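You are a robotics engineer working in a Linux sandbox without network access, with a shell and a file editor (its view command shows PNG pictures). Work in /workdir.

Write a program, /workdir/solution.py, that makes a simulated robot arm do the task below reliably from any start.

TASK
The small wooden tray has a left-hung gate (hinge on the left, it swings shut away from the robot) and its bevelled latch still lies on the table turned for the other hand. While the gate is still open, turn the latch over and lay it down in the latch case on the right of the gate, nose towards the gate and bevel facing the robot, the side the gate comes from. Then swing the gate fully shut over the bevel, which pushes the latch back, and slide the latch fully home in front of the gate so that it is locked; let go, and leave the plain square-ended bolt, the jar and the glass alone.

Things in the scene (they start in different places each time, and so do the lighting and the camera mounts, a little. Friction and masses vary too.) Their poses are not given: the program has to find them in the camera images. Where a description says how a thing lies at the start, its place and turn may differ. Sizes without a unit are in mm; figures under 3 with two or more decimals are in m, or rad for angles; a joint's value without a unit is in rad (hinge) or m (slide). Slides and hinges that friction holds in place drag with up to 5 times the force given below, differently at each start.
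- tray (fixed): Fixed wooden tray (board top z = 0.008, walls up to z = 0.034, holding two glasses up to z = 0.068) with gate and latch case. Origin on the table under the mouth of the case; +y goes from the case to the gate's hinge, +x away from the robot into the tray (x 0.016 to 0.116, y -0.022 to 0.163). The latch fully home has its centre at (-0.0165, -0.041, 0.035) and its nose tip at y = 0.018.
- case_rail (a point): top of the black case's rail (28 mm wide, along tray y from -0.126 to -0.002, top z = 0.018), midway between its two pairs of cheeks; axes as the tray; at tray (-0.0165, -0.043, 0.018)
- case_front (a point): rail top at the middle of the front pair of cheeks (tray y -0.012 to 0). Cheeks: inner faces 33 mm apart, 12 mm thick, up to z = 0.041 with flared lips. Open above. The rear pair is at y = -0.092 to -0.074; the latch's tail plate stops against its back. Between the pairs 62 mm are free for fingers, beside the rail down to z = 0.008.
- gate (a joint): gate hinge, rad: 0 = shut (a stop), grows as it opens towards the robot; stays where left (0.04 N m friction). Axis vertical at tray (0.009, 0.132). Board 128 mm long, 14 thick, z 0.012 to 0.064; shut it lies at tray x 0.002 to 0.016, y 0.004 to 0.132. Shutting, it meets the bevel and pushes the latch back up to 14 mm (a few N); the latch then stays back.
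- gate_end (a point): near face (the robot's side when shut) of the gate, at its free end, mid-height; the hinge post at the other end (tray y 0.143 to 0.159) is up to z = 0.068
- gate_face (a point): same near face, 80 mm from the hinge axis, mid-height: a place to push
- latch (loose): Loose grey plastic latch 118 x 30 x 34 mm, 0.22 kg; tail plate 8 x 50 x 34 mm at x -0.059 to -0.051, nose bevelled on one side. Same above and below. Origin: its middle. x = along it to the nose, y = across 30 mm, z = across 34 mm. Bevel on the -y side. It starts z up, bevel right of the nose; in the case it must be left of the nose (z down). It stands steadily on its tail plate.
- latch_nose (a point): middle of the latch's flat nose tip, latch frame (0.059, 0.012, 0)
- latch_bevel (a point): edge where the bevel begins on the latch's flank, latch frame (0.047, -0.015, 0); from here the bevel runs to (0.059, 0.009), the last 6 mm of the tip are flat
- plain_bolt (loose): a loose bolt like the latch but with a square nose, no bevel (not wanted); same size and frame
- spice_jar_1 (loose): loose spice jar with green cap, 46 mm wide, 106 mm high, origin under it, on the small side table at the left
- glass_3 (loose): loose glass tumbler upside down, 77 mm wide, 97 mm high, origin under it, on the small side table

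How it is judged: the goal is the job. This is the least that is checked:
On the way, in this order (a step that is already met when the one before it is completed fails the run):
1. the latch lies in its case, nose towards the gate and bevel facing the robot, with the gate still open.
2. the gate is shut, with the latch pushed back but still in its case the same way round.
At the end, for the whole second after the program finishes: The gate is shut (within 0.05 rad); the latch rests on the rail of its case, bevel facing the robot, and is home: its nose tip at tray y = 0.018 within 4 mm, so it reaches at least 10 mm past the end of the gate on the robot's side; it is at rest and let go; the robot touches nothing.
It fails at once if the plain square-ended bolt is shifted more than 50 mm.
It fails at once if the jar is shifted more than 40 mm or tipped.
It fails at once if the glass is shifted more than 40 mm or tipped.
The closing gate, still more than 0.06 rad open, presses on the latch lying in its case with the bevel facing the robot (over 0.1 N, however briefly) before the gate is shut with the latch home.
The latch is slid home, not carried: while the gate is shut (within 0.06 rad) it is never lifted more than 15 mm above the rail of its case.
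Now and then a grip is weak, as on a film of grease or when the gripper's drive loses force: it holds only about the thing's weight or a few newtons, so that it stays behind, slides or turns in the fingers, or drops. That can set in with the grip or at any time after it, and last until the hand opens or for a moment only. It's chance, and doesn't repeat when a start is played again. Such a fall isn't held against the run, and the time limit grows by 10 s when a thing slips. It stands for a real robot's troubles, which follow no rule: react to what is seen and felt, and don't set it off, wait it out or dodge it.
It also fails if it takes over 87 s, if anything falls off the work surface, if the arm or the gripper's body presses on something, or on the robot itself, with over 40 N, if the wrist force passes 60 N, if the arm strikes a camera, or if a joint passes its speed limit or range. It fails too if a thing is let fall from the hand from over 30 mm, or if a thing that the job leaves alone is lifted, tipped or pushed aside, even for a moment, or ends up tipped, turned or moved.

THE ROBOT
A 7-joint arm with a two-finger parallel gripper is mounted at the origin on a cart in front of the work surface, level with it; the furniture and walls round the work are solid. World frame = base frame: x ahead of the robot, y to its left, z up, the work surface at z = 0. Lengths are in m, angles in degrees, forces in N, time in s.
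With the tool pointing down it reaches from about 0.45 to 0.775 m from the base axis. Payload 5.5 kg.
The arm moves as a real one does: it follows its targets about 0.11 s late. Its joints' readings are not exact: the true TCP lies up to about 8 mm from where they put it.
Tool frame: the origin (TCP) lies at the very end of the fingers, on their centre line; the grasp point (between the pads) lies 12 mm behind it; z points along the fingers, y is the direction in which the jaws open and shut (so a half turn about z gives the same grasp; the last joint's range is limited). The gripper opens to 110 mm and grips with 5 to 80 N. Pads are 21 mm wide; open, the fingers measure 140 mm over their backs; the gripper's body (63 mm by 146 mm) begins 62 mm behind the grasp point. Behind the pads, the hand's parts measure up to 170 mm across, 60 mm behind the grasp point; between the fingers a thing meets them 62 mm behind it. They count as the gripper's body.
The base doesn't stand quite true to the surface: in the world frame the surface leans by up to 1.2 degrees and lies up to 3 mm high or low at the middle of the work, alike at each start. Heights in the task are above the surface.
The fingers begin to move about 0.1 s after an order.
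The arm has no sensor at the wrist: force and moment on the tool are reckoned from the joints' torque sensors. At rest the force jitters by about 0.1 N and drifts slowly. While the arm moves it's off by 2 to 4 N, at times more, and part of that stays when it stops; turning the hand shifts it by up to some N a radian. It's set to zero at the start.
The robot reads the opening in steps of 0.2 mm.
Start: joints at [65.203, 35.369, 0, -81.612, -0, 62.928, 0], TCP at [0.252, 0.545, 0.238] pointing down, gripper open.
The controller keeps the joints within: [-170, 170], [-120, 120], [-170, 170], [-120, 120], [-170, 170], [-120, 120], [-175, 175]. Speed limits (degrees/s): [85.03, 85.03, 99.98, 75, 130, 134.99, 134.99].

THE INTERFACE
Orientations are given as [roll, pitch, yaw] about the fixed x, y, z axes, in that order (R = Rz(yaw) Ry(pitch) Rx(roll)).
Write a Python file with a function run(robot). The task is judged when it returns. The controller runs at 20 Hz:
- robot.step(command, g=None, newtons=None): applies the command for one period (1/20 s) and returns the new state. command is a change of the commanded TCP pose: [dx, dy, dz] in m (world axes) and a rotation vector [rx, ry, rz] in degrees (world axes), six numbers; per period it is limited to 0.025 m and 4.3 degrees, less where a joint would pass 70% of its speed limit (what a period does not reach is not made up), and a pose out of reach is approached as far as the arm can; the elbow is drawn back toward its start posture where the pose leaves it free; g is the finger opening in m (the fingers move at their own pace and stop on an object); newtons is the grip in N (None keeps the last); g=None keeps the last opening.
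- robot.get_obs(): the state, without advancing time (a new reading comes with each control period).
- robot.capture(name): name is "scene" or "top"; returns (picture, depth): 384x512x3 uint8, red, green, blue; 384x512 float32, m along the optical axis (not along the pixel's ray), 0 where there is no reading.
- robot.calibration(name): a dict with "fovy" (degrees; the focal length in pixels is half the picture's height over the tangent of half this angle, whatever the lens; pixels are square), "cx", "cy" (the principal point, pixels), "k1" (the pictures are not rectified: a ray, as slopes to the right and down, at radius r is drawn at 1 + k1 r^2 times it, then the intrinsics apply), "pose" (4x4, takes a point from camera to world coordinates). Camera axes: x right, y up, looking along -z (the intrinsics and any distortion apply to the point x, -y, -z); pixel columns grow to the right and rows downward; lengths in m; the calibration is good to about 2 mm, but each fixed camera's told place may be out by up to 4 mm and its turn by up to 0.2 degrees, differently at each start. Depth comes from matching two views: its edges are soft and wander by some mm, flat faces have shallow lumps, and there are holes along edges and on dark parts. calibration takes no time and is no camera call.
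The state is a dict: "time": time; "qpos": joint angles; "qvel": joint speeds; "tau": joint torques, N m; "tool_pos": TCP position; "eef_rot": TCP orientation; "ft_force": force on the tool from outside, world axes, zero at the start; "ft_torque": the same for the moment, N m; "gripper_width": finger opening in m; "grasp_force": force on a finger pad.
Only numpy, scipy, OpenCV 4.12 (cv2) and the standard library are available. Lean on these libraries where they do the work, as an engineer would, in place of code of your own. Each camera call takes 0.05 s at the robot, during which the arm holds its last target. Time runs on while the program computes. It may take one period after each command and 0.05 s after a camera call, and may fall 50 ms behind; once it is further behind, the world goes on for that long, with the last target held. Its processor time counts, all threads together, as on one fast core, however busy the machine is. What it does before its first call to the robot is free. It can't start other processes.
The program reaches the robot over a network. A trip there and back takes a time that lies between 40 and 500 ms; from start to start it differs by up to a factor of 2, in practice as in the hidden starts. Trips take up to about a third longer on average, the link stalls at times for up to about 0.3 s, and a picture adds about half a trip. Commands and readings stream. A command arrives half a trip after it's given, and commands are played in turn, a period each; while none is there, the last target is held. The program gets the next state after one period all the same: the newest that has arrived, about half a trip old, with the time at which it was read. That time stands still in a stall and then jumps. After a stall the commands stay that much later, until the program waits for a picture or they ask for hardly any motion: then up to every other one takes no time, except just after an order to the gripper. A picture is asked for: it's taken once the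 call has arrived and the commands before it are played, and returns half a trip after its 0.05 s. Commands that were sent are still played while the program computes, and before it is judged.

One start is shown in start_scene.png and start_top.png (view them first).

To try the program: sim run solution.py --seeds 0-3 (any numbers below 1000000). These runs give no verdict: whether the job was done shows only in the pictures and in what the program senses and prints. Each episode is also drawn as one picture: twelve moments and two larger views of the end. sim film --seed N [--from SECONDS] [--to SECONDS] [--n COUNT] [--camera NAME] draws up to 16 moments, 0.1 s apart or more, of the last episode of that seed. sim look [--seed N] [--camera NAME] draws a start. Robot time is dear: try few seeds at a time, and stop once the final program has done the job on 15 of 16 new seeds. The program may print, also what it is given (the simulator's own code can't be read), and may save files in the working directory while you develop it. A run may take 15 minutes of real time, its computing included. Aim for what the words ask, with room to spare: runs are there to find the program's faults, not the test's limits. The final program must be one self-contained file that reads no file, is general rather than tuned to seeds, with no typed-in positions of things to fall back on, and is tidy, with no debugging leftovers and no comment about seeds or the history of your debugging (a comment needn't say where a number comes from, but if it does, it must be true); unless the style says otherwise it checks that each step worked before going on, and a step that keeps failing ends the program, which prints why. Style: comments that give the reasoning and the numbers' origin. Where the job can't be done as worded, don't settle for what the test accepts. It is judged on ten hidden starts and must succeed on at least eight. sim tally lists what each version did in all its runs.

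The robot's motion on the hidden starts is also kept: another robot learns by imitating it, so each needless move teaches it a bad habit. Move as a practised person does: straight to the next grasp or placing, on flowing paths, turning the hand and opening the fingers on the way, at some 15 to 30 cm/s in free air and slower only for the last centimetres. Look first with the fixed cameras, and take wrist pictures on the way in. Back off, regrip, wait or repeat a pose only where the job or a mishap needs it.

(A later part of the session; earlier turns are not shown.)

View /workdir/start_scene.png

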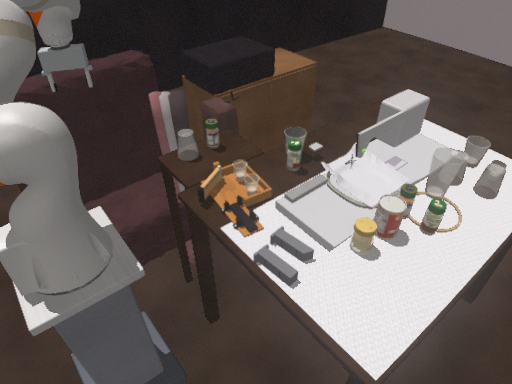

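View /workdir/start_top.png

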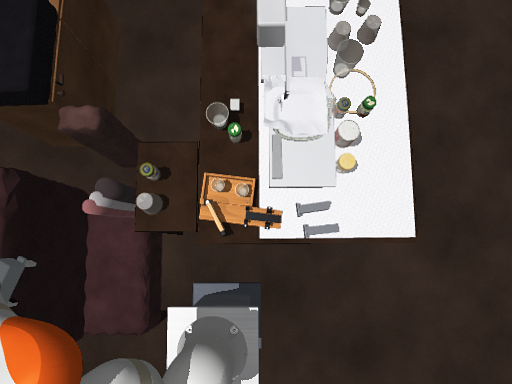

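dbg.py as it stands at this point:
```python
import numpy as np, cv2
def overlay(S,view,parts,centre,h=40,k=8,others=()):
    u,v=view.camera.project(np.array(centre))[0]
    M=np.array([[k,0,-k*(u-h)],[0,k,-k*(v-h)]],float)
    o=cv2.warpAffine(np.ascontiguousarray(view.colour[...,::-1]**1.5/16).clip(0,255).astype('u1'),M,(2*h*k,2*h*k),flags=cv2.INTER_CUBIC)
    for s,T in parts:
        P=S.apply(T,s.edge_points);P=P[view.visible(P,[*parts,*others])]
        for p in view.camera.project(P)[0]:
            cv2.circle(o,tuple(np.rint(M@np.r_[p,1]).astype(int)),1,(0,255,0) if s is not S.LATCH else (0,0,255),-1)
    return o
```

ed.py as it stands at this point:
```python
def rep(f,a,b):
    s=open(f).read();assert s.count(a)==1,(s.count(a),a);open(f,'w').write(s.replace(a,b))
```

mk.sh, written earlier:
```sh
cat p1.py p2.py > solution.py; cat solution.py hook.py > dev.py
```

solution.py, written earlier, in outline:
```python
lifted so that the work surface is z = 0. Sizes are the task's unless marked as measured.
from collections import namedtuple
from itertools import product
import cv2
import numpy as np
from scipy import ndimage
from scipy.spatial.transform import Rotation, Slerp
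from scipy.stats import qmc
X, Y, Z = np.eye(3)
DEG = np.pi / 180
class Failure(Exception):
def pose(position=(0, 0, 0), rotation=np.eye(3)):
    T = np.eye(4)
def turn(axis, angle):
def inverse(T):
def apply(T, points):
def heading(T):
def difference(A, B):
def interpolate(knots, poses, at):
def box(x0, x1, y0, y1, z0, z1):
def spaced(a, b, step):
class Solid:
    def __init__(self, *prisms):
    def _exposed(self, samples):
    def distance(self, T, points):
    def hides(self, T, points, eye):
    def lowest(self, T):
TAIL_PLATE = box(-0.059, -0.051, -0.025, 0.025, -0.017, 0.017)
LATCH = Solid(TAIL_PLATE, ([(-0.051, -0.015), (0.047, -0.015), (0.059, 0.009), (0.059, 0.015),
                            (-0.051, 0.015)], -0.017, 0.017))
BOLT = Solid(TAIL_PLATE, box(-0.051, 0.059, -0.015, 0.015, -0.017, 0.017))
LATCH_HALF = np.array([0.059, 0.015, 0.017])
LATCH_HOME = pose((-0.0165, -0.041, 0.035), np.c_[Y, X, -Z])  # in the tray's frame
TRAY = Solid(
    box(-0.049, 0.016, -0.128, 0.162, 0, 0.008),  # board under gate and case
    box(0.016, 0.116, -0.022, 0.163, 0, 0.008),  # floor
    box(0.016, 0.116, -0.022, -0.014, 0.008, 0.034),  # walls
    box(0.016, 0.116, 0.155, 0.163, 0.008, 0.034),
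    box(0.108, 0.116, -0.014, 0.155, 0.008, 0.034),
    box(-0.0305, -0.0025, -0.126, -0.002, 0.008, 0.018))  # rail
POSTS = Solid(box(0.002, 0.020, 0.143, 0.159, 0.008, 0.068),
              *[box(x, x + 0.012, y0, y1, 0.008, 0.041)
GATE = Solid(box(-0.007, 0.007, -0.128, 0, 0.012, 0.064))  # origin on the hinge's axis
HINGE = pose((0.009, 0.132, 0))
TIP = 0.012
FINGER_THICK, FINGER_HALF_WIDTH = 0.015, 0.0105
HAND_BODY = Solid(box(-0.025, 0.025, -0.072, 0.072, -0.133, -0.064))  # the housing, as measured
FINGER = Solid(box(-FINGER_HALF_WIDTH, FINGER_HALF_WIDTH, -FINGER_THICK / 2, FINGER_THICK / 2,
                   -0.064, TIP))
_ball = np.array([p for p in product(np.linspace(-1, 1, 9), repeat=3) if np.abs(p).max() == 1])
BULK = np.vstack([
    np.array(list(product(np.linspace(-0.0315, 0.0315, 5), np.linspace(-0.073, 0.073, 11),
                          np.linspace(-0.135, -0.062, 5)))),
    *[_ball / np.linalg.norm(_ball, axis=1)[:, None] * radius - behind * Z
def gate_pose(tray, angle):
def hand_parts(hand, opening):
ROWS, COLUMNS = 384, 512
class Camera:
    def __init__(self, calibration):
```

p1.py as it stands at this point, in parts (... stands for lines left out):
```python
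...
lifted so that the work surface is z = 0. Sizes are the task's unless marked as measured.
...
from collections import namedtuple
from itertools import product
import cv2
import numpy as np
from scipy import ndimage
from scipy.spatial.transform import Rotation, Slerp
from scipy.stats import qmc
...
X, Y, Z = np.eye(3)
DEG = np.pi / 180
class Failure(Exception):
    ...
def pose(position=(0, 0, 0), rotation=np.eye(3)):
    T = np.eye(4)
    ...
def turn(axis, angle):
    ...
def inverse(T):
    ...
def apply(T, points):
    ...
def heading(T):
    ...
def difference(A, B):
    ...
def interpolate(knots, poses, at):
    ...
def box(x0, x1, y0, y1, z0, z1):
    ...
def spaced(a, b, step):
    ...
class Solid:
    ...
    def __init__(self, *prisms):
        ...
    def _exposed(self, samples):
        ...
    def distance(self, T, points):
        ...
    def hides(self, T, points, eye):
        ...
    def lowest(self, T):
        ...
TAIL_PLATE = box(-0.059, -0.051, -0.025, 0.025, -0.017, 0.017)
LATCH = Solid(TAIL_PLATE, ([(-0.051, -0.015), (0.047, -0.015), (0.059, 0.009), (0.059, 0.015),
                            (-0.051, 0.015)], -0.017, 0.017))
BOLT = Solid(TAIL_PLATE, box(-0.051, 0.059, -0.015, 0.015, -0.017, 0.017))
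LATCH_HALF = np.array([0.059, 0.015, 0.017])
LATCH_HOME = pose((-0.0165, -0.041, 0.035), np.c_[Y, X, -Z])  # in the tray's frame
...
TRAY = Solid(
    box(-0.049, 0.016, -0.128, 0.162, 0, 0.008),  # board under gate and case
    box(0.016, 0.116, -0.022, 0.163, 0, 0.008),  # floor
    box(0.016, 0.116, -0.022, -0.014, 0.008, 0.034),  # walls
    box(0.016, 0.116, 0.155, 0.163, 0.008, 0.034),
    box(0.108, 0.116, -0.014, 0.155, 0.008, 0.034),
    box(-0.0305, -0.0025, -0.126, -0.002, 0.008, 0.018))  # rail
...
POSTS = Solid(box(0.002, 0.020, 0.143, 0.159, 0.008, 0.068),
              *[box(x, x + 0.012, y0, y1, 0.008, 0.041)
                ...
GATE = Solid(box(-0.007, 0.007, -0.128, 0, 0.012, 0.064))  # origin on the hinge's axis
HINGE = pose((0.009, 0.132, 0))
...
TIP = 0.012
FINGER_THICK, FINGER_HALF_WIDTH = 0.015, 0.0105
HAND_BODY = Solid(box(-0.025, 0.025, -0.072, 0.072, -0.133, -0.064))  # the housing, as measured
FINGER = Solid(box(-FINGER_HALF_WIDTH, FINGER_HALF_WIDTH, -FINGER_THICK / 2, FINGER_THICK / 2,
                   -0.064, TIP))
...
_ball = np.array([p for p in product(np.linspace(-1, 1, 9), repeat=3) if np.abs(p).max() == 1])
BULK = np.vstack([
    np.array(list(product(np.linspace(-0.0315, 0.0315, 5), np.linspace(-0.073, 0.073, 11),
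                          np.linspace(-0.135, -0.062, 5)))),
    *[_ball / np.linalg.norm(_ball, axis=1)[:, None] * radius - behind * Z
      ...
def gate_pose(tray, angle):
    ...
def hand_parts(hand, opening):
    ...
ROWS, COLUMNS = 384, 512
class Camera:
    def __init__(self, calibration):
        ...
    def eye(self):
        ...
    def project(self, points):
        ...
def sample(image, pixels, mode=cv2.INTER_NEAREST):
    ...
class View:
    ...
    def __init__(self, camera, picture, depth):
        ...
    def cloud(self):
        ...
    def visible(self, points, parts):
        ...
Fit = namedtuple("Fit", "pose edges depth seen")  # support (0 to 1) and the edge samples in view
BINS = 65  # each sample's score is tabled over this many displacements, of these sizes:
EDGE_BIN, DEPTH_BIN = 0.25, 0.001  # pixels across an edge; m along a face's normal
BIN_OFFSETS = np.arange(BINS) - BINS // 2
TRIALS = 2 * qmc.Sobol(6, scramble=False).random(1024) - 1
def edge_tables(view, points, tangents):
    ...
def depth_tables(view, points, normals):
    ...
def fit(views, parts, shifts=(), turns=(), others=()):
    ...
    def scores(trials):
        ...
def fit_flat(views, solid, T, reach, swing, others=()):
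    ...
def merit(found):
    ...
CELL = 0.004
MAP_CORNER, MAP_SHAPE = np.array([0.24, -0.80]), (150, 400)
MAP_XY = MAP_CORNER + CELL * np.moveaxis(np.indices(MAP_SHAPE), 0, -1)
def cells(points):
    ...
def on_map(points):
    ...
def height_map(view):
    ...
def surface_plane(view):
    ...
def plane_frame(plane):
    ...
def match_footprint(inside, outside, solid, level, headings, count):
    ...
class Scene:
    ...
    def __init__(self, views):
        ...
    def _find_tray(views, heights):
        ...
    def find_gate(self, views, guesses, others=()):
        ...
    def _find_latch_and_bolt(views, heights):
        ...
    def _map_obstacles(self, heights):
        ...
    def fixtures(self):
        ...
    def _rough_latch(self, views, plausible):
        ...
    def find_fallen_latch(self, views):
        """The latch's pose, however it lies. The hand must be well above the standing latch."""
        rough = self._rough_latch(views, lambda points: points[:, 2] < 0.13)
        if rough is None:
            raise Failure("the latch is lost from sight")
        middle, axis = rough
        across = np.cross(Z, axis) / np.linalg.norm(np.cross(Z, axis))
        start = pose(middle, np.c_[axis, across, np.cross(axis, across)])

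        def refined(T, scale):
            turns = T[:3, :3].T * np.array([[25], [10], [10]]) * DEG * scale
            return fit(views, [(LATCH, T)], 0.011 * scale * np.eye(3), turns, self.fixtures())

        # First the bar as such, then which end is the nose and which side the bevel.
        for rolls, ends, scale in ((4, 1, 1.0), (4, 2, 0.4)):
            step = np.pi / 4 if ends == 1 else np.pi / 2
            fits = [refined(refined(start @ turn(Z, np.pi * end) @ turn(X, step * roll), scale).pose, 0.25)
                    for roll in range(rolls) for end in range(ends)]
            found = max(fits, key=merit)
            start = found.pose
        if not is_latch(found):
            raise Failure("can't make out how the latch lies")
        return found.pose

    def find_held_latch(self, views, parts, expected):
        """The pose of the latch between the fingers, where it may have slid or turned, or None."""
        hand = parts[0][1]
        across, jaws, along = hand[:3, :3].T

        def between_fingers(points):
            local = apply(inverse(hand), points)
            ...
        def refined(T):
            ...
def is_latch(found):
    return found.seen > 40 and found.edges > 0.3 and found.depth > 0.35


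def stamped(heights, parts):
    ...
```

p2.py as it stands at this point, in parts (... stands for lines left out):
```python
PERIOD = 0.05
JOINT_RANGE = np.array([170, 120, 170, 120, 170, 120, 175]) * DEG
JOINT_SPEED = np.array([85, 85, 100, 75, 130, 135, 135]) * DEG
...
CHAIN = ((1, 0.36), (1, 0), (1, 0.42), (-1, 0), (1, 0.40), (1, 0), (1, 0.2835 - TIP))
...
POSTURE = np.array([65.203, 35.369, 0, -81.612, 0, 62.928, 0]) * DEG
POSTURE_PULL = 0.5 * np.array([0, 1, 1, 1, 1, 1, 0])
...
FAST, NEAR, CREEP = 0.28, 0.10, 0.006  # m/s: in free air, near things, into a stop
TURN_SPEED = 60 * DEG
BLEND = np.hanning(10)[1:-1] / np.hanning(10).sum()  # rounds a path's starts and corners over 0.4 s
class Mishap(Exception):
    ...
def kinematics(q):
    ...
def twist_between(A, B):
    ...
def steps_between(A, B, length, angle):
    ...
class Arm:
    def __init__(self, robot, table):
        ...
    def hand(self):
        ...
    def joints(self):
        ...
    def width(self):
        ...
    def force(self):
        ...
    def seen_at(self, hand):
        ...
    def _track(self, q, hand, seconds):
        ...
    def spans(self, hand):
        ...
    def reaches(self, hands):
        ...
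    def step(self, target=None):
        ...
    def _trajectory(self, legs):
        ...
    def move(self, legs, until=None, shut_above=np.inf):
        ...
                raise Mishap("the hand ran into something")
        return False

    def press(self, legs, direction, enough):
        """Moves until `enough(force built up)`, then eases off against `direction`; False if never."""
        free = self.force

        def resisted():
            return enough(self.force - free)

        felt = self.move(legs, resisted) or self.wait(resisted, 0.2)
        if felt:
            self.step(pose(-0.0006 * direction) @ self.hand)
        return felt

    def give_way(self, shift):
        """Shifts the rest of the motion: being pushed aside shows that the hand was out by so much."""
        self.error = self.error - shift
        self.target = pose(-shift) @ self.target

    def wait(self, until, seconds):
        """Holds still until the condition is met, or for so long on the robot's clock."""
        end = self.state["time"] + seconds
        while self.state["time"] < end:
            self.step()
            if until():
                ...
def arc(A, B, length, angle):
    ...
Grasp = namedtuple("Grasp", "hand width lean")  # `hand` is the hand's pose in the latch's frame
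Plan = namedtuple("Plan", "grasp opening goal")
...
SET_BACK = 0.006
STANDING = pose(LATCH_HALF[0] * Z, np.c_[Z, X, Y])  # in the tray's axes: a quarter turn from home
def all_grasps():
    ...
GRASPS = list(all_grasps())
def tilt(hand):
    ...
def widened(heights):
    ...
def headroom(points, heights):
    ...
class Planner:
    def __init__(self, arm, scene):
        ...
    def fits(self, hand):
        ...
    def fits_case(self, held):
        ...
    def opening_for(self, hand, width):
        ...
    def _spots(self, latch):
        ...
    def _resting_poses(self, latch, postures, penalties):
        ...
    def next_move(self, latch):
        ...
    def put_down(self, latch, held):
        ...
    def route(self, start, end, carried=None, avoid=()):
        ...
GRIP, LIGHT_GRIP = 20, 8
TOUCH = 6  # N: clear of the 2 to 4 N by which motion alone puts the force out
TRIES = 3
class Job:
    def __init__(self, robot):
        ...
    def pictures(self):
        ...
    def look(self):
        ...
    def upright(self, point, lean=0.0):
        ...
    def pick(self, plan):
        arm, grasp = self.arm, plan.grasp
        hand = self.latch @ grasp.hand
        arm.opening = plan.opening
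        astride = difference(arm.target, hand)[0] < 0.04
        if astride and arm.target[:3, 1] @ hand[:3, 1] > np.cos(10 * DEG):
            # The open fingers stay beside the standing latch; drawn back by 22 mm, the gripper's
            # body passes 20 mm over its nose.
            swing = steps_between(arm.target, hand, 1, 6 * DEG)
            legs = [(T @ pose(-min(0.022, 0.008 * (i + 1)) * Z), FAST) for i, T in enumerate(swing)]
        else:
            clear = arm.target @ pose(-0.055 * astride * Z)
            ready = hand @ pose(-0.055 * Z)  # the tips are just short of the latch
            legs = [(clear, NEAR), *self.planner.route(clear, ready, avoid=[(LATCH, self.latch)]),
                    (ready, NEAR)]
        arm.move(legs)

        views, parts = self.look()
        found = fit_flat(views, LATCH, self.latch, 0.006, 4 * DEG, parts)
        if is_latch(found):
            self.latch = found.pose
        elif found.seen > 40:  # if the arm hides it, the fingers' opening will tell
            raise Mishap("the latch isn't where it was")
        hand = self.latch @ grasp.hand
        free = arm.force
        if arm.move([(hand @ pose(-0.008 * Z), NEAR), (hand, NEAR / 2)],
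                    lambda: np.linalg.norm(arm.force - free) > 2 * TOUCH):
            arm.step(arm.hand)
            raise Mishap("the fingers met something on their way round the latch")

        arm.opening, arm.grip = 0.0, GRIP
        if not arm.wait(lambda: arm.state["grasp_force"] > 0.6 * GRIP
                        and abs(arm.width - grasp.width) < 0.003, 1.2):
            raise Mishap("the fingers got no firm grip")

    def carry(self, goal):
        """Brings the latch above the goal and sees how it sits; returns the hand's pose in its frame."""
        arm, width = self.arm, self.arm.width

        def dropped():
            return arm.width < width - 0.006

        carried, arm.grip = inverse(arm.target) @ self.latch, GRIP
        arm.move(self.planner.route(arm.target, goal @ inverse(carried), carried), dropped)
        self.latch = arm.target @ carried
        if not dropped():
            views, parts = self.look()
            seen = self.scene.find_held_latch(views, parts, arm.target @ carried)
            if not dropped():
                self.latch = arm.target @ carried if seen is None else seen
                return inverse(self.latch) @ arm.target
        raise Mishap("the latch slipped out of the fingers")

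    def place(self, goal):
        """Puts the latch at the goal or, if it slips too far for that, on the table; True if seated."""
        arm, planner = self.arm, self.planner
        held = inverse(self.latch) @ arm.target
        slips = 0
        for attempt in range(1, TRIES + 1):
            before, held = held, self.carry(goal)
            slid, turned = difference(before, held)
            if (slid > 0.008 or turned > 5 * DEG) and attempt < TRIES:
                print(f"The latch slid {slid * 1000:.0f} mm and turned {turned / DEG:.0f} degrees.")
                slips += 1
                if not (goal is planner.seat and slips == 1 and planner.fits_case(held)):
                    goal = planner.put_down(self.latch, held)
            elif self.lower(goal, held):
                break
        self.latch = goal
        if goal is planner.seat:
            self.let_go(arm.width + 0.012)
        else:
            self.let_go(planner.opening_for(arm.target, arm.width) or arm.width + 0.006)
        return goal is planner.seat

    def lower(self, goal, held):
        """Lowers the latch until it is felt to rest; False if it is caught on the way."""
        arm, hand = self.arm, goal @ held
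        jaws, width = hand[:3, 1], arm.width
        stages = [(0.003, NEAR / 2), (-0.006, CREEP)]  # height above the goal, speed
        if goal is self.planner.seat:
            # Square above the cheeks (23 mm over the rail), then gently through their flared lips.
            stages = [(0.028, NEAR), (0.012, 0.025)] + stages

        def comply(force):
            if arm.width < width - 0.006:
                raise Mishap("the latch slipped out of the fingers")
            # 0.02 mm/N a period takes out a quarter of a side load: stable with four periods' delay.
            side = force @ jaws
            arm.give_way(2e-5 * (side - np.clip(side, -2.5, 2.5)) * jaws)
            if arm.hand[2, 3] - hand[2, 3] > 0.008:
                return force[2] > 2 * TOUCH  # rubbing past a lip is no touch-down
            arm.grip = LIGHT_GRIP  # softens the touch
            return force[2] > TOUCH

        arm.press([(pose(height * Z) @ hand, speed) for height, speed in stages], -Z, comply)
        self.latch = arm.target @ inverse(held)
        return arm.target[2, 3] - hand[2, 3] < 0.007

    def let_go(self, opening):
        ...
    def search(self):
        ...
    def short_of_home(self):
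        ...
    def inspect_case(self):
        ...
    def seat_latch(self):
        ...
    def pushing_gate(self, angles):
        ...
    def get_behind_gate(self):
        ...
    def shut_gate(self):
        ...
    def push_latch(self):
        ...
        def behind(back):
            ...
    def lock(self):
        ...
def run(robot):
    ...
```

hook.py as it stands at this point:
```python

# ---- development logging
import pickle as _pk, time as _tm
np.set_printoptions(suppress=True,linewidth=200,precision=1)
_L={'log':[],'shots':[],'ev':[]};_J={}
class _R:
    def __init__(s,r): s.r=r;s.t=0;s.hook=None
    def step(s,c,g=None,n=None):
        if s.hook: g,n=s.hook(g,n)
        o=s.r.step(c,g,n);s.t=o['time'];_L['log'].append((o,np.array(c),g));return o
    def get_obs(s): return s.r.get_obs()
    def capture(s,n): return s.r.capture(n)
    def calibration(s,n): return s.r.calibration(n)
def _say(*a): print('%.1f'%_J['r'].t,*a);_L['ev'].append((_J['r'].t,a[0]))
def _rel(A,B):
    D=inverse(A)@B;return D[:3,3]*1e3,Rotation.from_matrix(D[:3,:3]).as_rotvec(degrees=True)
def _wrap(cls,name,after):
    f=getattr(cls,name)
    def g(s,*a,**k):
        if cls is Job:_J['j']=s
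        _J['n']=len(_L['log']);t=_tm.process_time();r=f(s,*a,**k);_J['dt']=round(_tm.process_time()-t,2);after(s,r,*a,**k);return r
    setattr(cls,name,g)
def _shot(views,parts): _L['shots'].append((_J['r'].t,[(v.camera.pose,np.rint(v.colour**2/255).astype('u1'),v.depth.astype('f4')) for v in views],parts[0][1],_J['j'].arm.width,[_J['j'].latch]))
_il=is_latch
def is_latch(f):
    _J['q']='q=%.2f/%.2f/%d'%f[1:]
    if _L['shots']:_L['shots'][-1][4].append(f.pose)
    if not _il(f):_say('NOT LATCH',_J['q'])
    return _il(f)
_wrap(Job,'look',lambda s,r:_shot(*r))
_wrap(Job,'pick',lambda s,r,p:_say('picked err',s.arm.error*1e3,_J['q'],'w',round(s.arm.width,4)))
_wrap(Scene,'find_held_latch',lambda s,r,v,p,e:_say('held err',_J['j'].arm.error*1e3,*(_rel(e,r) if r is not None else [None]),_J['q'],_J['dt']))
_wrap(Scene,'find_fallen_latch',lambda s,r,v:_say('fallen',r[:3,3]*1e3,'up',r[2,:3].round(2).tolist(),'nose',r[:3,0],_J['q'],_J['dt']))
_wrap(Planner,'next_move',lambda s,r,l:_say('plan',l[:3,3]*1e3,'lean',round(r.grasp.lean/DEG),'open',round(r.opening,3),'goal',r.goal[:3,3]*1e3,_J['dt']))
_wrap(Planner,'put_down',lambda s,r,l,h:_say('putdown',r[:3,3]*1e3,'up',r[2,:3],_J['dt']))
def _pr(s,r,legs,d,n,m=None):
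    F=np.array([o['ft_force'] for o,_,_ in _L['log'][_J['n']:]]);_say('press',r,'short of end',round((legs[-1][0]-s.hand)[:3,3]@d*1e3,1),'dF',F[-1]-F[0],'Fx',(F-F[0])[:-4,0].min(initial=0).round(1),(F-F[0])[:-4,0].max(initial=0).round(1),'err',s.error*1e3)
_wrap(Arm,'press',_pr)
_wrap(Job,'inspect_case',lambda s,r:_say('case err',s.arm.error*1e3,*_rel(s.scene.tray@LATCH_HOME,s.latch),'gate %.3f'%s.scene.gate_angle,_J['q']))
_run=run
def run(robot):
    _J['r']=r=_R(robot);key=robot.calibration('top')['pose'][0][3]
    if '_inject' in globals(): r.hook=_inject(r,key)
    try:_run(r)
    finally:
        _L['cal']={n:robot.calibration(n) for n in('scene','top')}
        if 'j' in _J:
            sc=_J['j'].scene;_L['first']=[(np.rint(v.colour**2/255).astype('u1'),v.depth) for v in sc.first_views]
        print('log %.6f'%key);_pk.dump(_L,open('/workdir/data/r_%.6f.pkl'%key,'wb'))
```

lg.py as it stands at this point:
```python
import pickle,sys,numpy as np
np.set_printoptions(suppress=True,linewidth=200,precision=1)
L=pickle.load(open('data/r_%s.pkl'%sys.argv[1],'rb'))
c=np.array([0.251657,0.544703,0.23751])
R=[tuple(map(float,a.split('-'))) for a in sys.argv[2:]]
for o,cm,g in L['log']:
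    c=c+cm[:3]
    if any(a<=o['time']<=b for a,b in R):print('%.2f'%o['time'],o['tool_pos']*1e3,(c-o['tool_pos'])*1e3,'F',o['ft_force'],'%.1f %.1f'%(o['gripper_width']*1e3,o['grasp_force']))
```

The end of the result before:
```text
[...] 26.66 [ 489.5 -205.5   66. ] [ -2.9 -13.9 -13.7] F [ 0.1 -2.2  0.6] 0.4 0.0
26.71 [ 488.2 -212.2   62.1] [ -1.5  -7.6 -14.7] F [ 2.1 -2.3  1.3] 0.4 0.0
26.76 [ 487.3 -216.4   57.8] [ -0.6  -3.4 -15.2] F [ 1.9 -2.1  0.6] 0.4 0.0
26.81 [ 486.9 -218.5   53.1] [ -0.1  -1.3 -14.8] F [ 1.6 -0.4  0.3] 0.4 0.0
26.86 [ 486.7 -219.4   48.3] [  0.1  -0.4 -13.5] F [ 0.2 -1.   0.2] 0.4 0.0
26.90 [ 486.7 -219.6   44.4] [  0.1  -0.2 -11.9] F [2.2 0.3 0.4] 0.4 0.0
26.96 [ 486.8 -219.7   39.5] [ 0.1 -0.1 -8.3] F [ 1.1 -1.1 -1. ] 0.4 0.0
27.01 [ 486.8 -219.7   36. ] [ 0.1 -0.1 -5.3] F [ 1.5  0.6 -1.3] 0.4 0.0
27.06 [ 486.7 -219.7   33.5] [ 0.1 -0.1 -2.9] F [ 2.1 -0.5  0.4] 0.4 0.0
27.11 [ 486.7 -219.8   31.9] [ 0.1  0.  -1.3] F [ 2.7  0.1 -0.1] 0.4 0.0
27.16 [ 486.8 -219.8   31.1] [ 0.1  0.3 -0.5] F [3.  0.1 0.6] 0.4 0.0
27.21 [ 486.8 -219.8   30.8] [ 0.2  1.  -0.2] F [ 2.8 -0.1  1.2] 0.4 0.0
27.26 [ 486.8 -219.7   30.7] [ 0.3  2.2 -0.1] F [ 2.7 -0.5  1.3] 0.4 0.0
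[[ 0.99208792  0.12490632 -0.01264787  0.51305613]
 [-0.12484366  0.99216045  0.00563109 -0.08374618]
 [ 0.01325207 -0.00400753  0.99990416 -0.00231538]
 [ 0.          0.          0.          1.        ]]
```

```bash
cd /workdir; python3 - <<'E'
import solution as S,pickle,numpy as np,cv2
from solution import *
np.set_printoptions(suppress=True,linewidth=200,precision=1)
class R:
    def __init__(s,d):s.d=d
    def calibration(s,n):return s.d[n+'_cal']
    def capture(s,n):return s.d[n][0]
    def get_obs(s):return dict(s.d['obs'])
j=S.Job(R(pickle.load(open('data/g_0.356642.pkl','rb'))));a=j.arm;sc=j.scene;a.opening=0
def go(legs,show=False):
    q=a.joints
    for T in a._trajectory(legs):
        q=a._track(q,T,.05)
        if show:print(apply(inverse(sc.tray)@T,TIP*Z)*1e3,(q/DEG)[3].round())
    a.state['qpos']=q/DEG;a.target=T
h,=j.pushing_gate([.06]);go(j.planner.route(a.target,h)+[(h,.1)])
sc.gate_angle=0;j.latch=sc.tray@LATCH_HOME@pose(-.012*X)@turn(Y,2.4*DEG)
r=j.upright((-.0165,-.041-.059-.0105-.027,.04))
go(j.planner.route(a.target,r,avoid=[(LATCH,j.latch),*sc.fixtures()])+[(r,.1)],True)
im=cv2.imread('pics/film_27_3.png');cv2.imwrite('pics/a.png',cv2.resize(np.hstack([im[850:1000,220:420],im[850:1000,780:980]]),None,fx=4,fy=4,interpolation=cv2.INTER_CUBIC))
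E
```

View /workdir/pics/a.png

```text
[-18.4  53.1  46.1] -112.0
[-18.4  53.1  46.7] -112.0
[-18.4  53.1  48.1] -112.0
[-18.4  53.1  50.6] -112.0
[-18.4  53.1  54.2] -112.0
[-18.4  53.1  58.6] -112.0
[-18.4  52.9  63.4] -112.0
[-18.2  51.7  68.2] -112.0
[-17.9  48.7  72.5] -112.0
[-17.4  43.   76.1] -111.0
[-16.7  34.3  79. ] -111.0
[-15.8  23.   81.2] -110.0
[-14.9  10.   82.7] -110.0
[-14.1  -3.7  83.5] -109.0
[-13.6 -17.6  83.4] -108.0
[-13.2 -31.4  82.4] -108.0
[-13.1 -45.2  80.7] -107.0
[-13.1 -59.   78.5] -106.0
[-13.4 -72.8  75.9] -105.0
[-13.8 -86.5  73.3] -104.0
[ -14.3 -100.    70.7] -103.0
[ -15.  -112.4   67.8] -102.0
[ -15.5 -122.7   64.6] -102.0
[ -16.  -130.2   60.9] -101.0
[ -16.3 -134.7   56.7] -101.0
[ -16.5 -136.8   52. ] -100.0
[ -16.5 -137.4   47.1] -100.0
[ -16.5 -137.5   42.2] -100.0
[ -16.5 -137.5   37.7] -100.0
[ -16.5 -137.5   33.8] -100.0
[ -16.5 -137.5   31. ] -100.0
[ -16.5 -137.5   29.2] -100.0
[ -16.5 -137.5   28.3] -100.0
[ -16.5 -137.5   28. ] -100.0
[ -16.5 -137.5   28. ] -100.0
```

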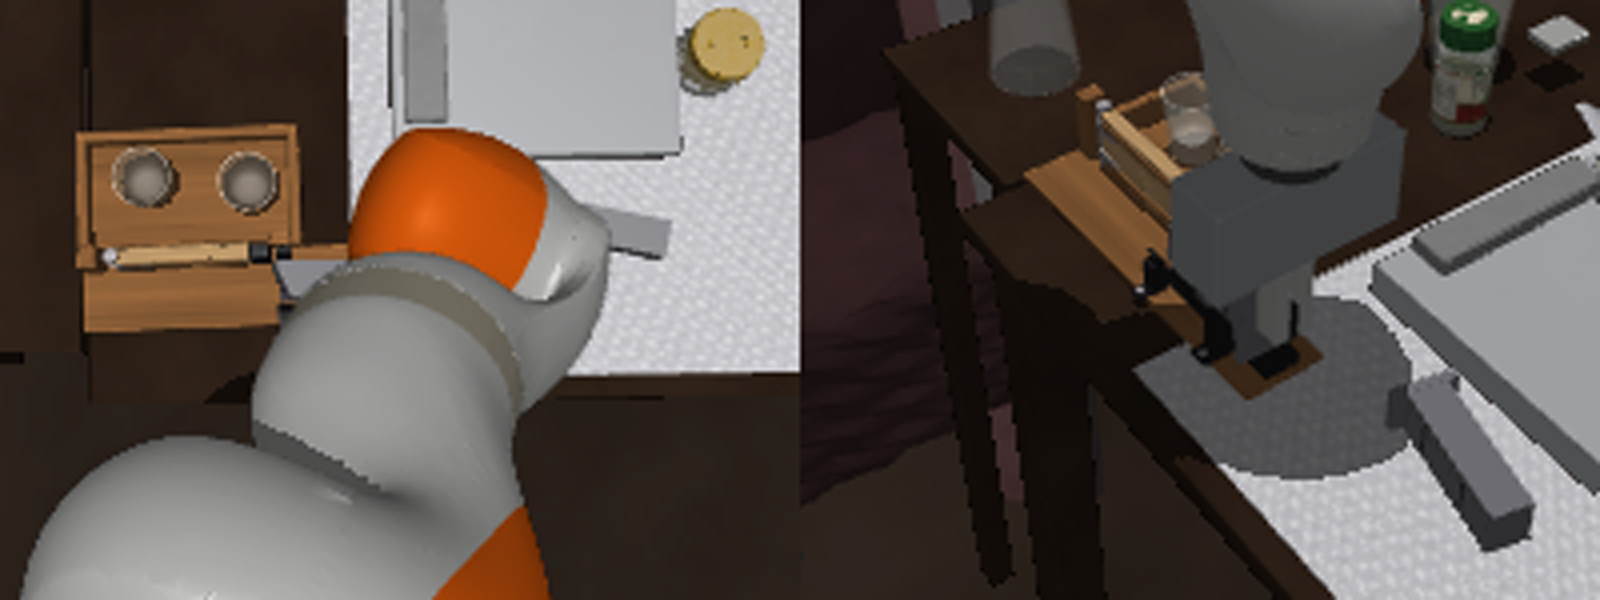

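```bash
cd /workdir; python3 - <<'E'
import solution as S,pickle,numpy as np,cv2
from solution import *
from dbg import overlay
np.set_printoptions(suppress=True,linewidth=200,precision=1)
d=pickle.load(open('data/g_0.356642.pkl','rb'))
vs=[View(Camera(d[n+'_cal']),*d[n][0]) for n in('scene','top')];sc=Scene(vs)
im=cv2.imread('pics/film_27_3.png')[675:,600:,::-1];print(im.shape)
c=vs[0].camera;c.k1=0;c.centre=np.array([255.5,191.5])
v=View(c,cv2.resize(np.ascontiguousarray(im),(512,384),interpolation=cv2.INTER_AREA),np.zeros((384,512),'f4'))
h=sc.tray@pose((-.0165,-.125,.062),np.c_[Y,X,-Z])
t=fit_flat([v],TRAY,sc.tray,.01,.01,hand_parts(h,0)).pose;print((t-sc.tray)[:3,3]*1e3)
best=max((fit([v],hand_parts(t@pose((-.0165,y,z),np.c_[Y,X,-Z]),0),[.01*Y,.01*Z]) for y in(-.105,-.12,-.135) for z in (.045,.06,.075)),key=merit)
print(apply(inverse(t)@best.pose,TIP*Z)*1e3,best.edges)
cv2.imwrite('pics/a.png',overlay(S,v,hand_parts(best.pose,0)+[(TRAY,t),(LATCH,t@LATCH_HOME@pose(-.012*X))],h[:3,3]+[0,.04,0],50,10))
E
```

View /workdir/pics/a.png

```text
(450, 600, 3)
[ 14.  -11.7   0. ]
[-16.3 -98.4  38.7] 0.3376637
```

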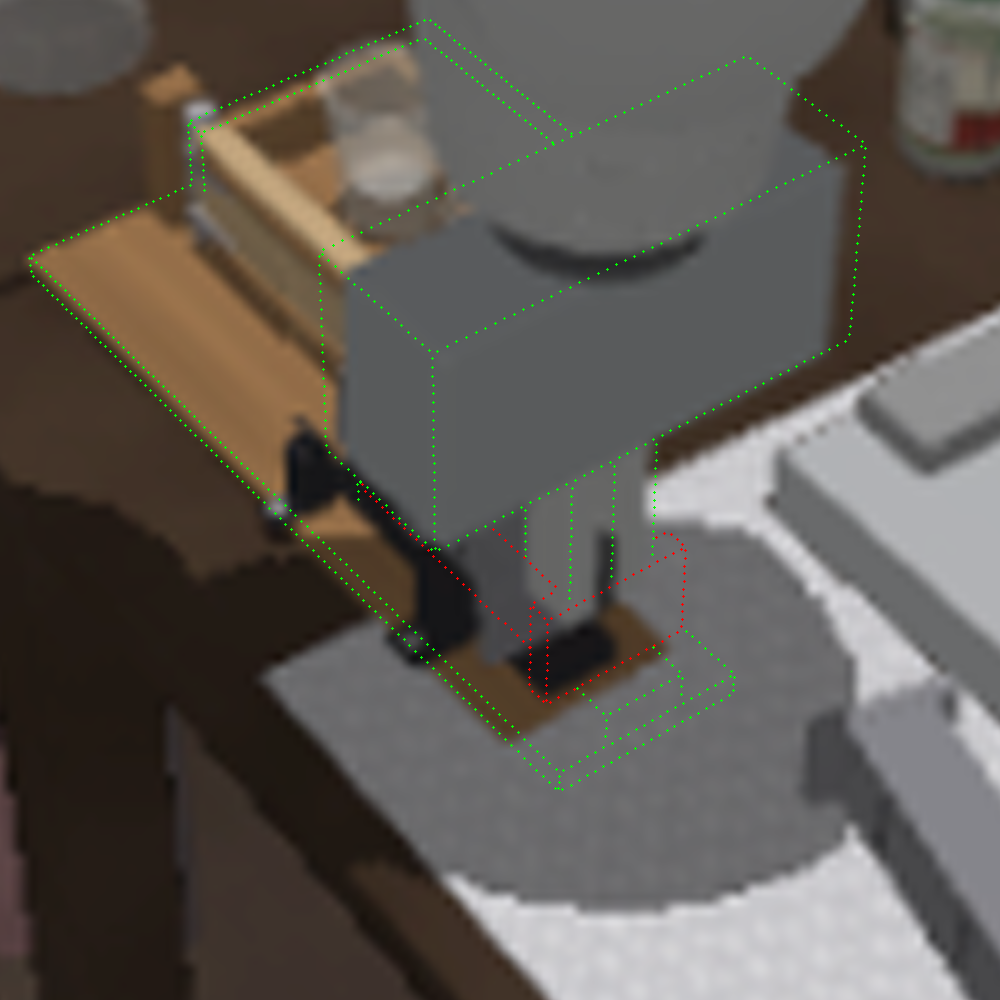

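```bash
cd /workdir; python3 - <<'E'
from ed import rep
f='p1.py'
rep(f,"found.edges > 0.3 and found.depth > 0.35","found.edges > 0.35 and found.depth > 0.2")
rep(f,"""            raise Failure("can't make out how the latch lies")
        return found.pose
""","""            raise Failure("can't make out how the latch lies")
        # If it rests flat on the table, that settles its height and tilt better than the pictures.
        for axis in (0, 2):
            up = start[:3, axis] * np.sign(start[2, axis])
            if up[2] > np.cos(8 * DEG) and abs(start[2, 3] - LATCH_HALF[axis]) < 0.006:
                level = Rotation.align_vectors(Z, up)[0].as_matrix() @ start[:3, :3]
                flat = pose((*start[:2, 3], LATCH_HALF[axis]), level)
                return fit_flat(views, LATCH, flat, 0.005, 3 * DEG, self.fixtures()).pose
        return start
""")
f='p2.py'
rep(f,"""        def resisted():
            return enough(self.force - free)
""","""        def resisted():
            return enough(self.force - free)

        def paced():
            # After a stall the commands queue up and a stop would come that much later. Creeping,
            # the hand trails its target by 1 mm; if by more, empty commands let it catch up.
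            nonlocal last
            creeping, last = difference(last, self.target)[0] < 1.5 * CREEP * PERIOD, self.target
            for _ in range(6 * creeping):
                if resisted() or (self.target - self.hand)[:3, 3] @ direction < 0.0018:
                    break
                self.step()
            return resisted()
""")
rep(f,"""        free = self.force

        def resisted""","""        free, last = self.force, self.target

        def resisted""")
rep(f,"self.move(legs, resisted) or","self.move(legs, paced) or")
rep(f,"if resisted() or (self.target - self.hand)[:3, 3] @ direction < 0.0018:","if (self.target - self.hand)[:3, 3] @ direction < 0.0018 or resisted():")
s=open(f).read()
a=s.index("    def carry(");b=s.index("    def lower(")
s=s[:a]+'''    def carry(self, goal):
        """Brings the latch above the goal and sees how it sits.

        Returns the hand's pose in the latch's frame, or None if the grip faded while lifting.
        """
        arm, start, width = self.arm, self.arm.target, self.arm.width
        carried = inverse(start) @ self.latch
        fresh, arm.grip = arm.state["grasp_force"] > 0.8 * GRIP, GRIP

        def dropped():
            return arm.width < width - 0.006

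        def faded():
            return fresh and arm.state["grasp_force"] < 0.7 * GRIP and difference(start, arm.hand)[0] < 0.012

        if arm.move(self.planner.route(start, goal @ inverse(carried), carried),
                    lambda: dropped() or faded()) and not dropped():
            return None
        self.latch = arm.target @ carried
        if not dropped():
            views, parts = self.look()
            seen = self.scene.find_held_latch(views, parts, arm.target @ carried)
            if not dropped():
                self.latch = arm.target @ carried if seen is None else seen
                return inverse(self.latch) @ arm.target
        raise Mishap("the latch slipped out of the fingers")

    def place(self, goal):
        """Puts the latch at the goal or, if it slips too far for that, on the table; True if seated."""
        arm, planner = self.arm, self.planner
        origin, held = self.latch, inverse(self.latch) @ arm.target
        for attempt in range(1, TRIES + 1):
            before, held = held, self.carry(goal)
            if held is None:
                print("The grip is weak.")
                held = before
                if attempt == 1:  # barely lifted: it is best put back and gripped afresh
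                    goal = origin
                    self.lower(goal, held)
                    break
                self.latch = arm.target @ inverse(held)
                continue
            slid, turned = difference(before, held)
            if (slid > 0.008 or turned > 5 * DEG) and attempt < TRIES:
                print(f"The latch slid {slid * 1000:.0f} mm and turned {turned / DEG:.0f} degrees.")
                if not (goal is planner.seat and attempt == 1 and planner.fits_case(held)):
                    goal = planner.put_down(self.latch, held)
            elif self.lower(goal, held):
                break
        else:
            raise Mishap("the latch won't go down where it should")
        self.latch = goal
        if goal is planner.seat:
            self.let_go(arm.width + 0.012)
        else:
            self.let_go(planner.opening_for(arm.target, arm.width) or arm.width + 0.006)
        return goal is planner.seat

'''+s[b:]
open(f,'w').write(s)
rep(f,"> 0.6 * GRIP\n","> 0.8 * GRIP\n")
rep('hook.py',"_L['log'].append((o,np.array(c),g));return o","_L['log'].append((o,np.array(c),g));_pk.dump(_L['log'][-1],s.f);s.f.flush();return o")
rep('hook.py',"    if '_inject' in","    r.f=open('/workdir/data/s_%.6f.pkl'%key,'wb')\n    if '_inject' in")
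rep('lg.py',"L=pickle.load(open('data/r_%s.pkl'%sys.argv[1],'rb'))","""L={'log':[]};f=open('data/s_%s.pkl'%sys.argv[1],'rb')
while f.peek():L['log'].append(pickle.load(f))""")
E
sh mk.sh; sim run dev.py --seeds 3
```

```text
seed 3: ran (30.39 s, 0.85 s of it while the program computed)
  peaks (forces smoothed over 0.04 s; joint_speed as a share of its limit): {'wrist_N': 15.0, 'joint_speed': 0.61}
  printed:
    0.0 plan [ 436.1 -337.5   17. ] lean 40 open 0.056 goal [ 432. -336.   59.] 0.02
    6.5 picked err [-0.8  1.6 -5.2] q=0.68/0.75/253 w 0.0301
    9.0 held err [-5.4 -1.6 -2. ] [-2.9  0.  -0.1] [ 0.  -0.5 -0. ] q=0.60/0.81/232 0.06
    10.4 press True short of end 6.9 dF [ 0.4  1.7 12. ] Fx -0.1 0.9 err [-5.4 -1.6 -2. ]
    10.6 plan [ 432. -336.   59.] lean 30 open 0.06 goal [ 467.4 -154.7   35. ] 0.02
    14.7 picked err [-0.5 -0.5 -3.8] q=0.70/0.49/150 w 0.0299
    17.5 held err [-5.3 -2.1 -2.6] [ 1.4  0.  -0.9] [0.  0.6 0. ] q=0.69/0.61/213 0.06
    19.8 press True short of end 5.0 dF [-3.2  3.  15.3] Fx -1.5 0.4 err [-5.3 -2.1 -2.6]
    21.8 case err [-4.9 -1.7 -3.2] [-4.9  0.9  1.9] [-0.   0.3  0. ] gate 0.776 q=0.75/0.83/293
    24.2 press True short of end 7.4 dF [-14.1  -1.7   5.6] Fx -4.4 0.5 err [-4.9 -1.7 -3.2]
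    24.8 case err [-3.9 -0.9 -4.7] [-12.7   0.6   1.3] [ 0.   2.1 -0. ] gate 0.019 q=0.71/0.86/267
    27.8 press True short of end 8.5 dF [  0.9 -10.8  -2.4] Fx -0.1 1.1 err [-3.9 -0.9 -4.7]
    28.8 case err [-3.2  1.1 -5. ] [ 1.2 -0.4  0.9] [-0.   1.5  0. ] gate 0.008 q=0.65/0.86/210
    The gate is shut and the latch is home.
    log 0.356642
seed 3 drawn, picture: /workdir/pics/film_28_3.png
1 run
```

```bash
cd /workdir; python3 - <<'E'
import solution as S,pickle,numpy as np,cv2
from solution import *
from dbg import overlay
np.set_printoptions(suppress=True,linewidth=200,precision=1)
d=pickle.load(open('data/g_0.356642.pkl','rb'))
vs=[View(Camera(d[n+'_cal']),*d[n][0]) for n in('scene','top')];sc=Scene(vs)
F=cv2.imread('pics/film_27_3.png')[675:,:,::-1];V=[]
h=sc.tray@pose((-.0165,-.125,.062),np.c_[Y,X,-Z])
for im,v0 in((F[:,600:],vs[0]),(F[:,:600],vs[1])):
    c=v0.camera;c.k1=0;c.centre=np.array([255.5,191.5])
    v=View(c,cv2.resize(np.ascontiguousarray(im),(512,384),interpolation=cv2.INTER_AREA),np.zeros((384,512),'f4'))
    r=[]
    for fov in np.arange(54,66,.5):
        c.focal=192/np.tan(fov*DEG/2);f=fit_flat([v],TRAY,sc.tray,.008,.005,hand_parts(h,0));r.append((f.edges,fov,(f.pose-sc.tray)[:3,3]))
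    e,fov,dl=max(r,key=lambda x:x[0]);print(e,fov,dl*1e3);c.focal=192/np.tan(fov*DEG/2);c.pose=pose(-dl)@c.pose;V.append(v)
t=sc.tray
best=max((fit(V[:1],hand_parts(t@pose((-.0165,y,z),np.c_[Y,X,-Z]),0),[.01*Y,.01*Z]) for y in(-.105,-.12,-.135) for z in (.045,.06,.075)),key=merit)
print(apply(inverse(t)@best.pose,TIP*Z)*1e3,best.edges)
cv2.imwrite('pics/a.png',np.hstack([overlay(S,v,hand_parts(best.pose,0)+[(TRAY,t),(LATCH,t@LATCH_HOME@pose(-.012*X))],h[:3,3]+[0,.06,0],45,10) for v in V]))
E
python3 lg.py 0.356642 25.6-26.8
```

View /workdir/pics/a.png

```text
0.5289847 60.5 [-0.5  0.1  0. ]
0.61686844 57.5 [0.5 0.3 0. ]
[ -16.3 -129.5   52.8] 0.3981164
25.62 [465.  -58.6  78.3] [  2.5 -22.6   8.5] F [-0.5  1.5 -0.3] 0.4 0.0
25.68 [465.7 -64.5  81.7] [  3.  -29.5   6.2] F [-0.7  1.7 -0.3] 0.4 0.0
25.73 [466.8 -73.1  84.5] [  3.2 -34.6   3.7] F [-1.   3.1 -0.2] 0.4 0.0
25.77 [468.  -83.9  86.4] [  3.1 -37.5   1.2] F [-0.8  1.6 -1.4] 0.4 0.0
25.82 [469.3 -96.4  87.4] [  2.7 -38.9  -1.4] F [-1.   0.  -0.5] 0.4 0.0
25.88 [ 470.5 -109.7   87.6] [  2.2 -39.3  -3.7] F [-1.4  1.3  0.7] 0.4 0.0
25.93 [ 471.5 -123.2   86.9] [  1.6 -39.5  -5.5] F [-0.1  0.6 -0.5] 0.4 0.0
25.98 [ 472.4 -137.    85.4] [  1.1 -39.5  -6.6] F [-1.1  0.1 -1.2] 0.4 0.0
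26.02 [ 473.  -150.8   83.3] [  0.6 -39.4  -7.3] F [-1.7 -0.5 -1. ] 0.4 0.0
26.07 [ 473.5 -164.5   80.9] [  0.2 -38.7  -8.4] F [-1.8  0.7 -1.2] 0.4 0.0
26.12 [ 473.7 -178.2   78.3] [ -0.2 -37.  -10.6] F [-1.   0.9 -0.7] 0.4 0.0
26.18 [ 473.9 -191.6   75.2] [ -0.4 -33.9 -14. ] F [-0.1 -0.9  0. ] 0.4 0.0
26.23 [ 473.9 -204.3   71.3] [ -0.5 -29.1 -18. ] F [-2.1 -1.7  0.5] 0.4 0.0
26.27 [ 473.9 -215.8   66. ] [ -0.5 -23.1 -20.6] F [-0.2 -1.3  0.5] 0.4 0.0
26.32 [ 473.7 -225.6   59.5] [ -0.4 -16.7 -20.5] F [-2.  -1.6 -0.1] 0.4 0.0
26.38 [ 473.6 -233.1   52.2] [ -0.3 -10.8 -17.6] F [ 3.5 -4.7 10.6] 0.4 0.0
26.43 [ 473.5 -238.4   45.2] [ -0.1  -6.2 -12.8] F [-1.2 -2.3 -2.8] 0.4 0.0
26.48 [ 473.2 -241.6   39.4] [ 0.1 -3.1 -7.6] F [-0.4 -1.2 -3.3] 0.4 0.0
26.52 [ 473.1 -243.4   35.5] [ 0.2 -1.3 -3.8] F [-0.7 -1.6 -3.2] 0.4 0.0
26.57 [ 473.1 -244.2   33.2] [ 0.2 -0.5 -1.5] F [-1.4 -0.6 -1.5] 0.4 0.0
26.62 [ 473.2 -244.5   32.2] [ 0.2  0.2 -0.5] F [-0.4 -0.2 -0.8] 0.4 0.0
26.68 [ 473.2 -244.6   31.9] [ 0.1  1.  -0.2] F [-0.3 -0.1 -1.1] 0.4 0.0
26.73 [ 473.3 -244.4   31.7] [-0.   2.  -0.1] F [-0.7 -0.7 -1.2] 0.4 0.0
26.77 [ 473.3 -244.1   31.7] [-0.1  3.5 -0. ] F [-0.5 -1.1 -1.3] 0.4 0.0
```

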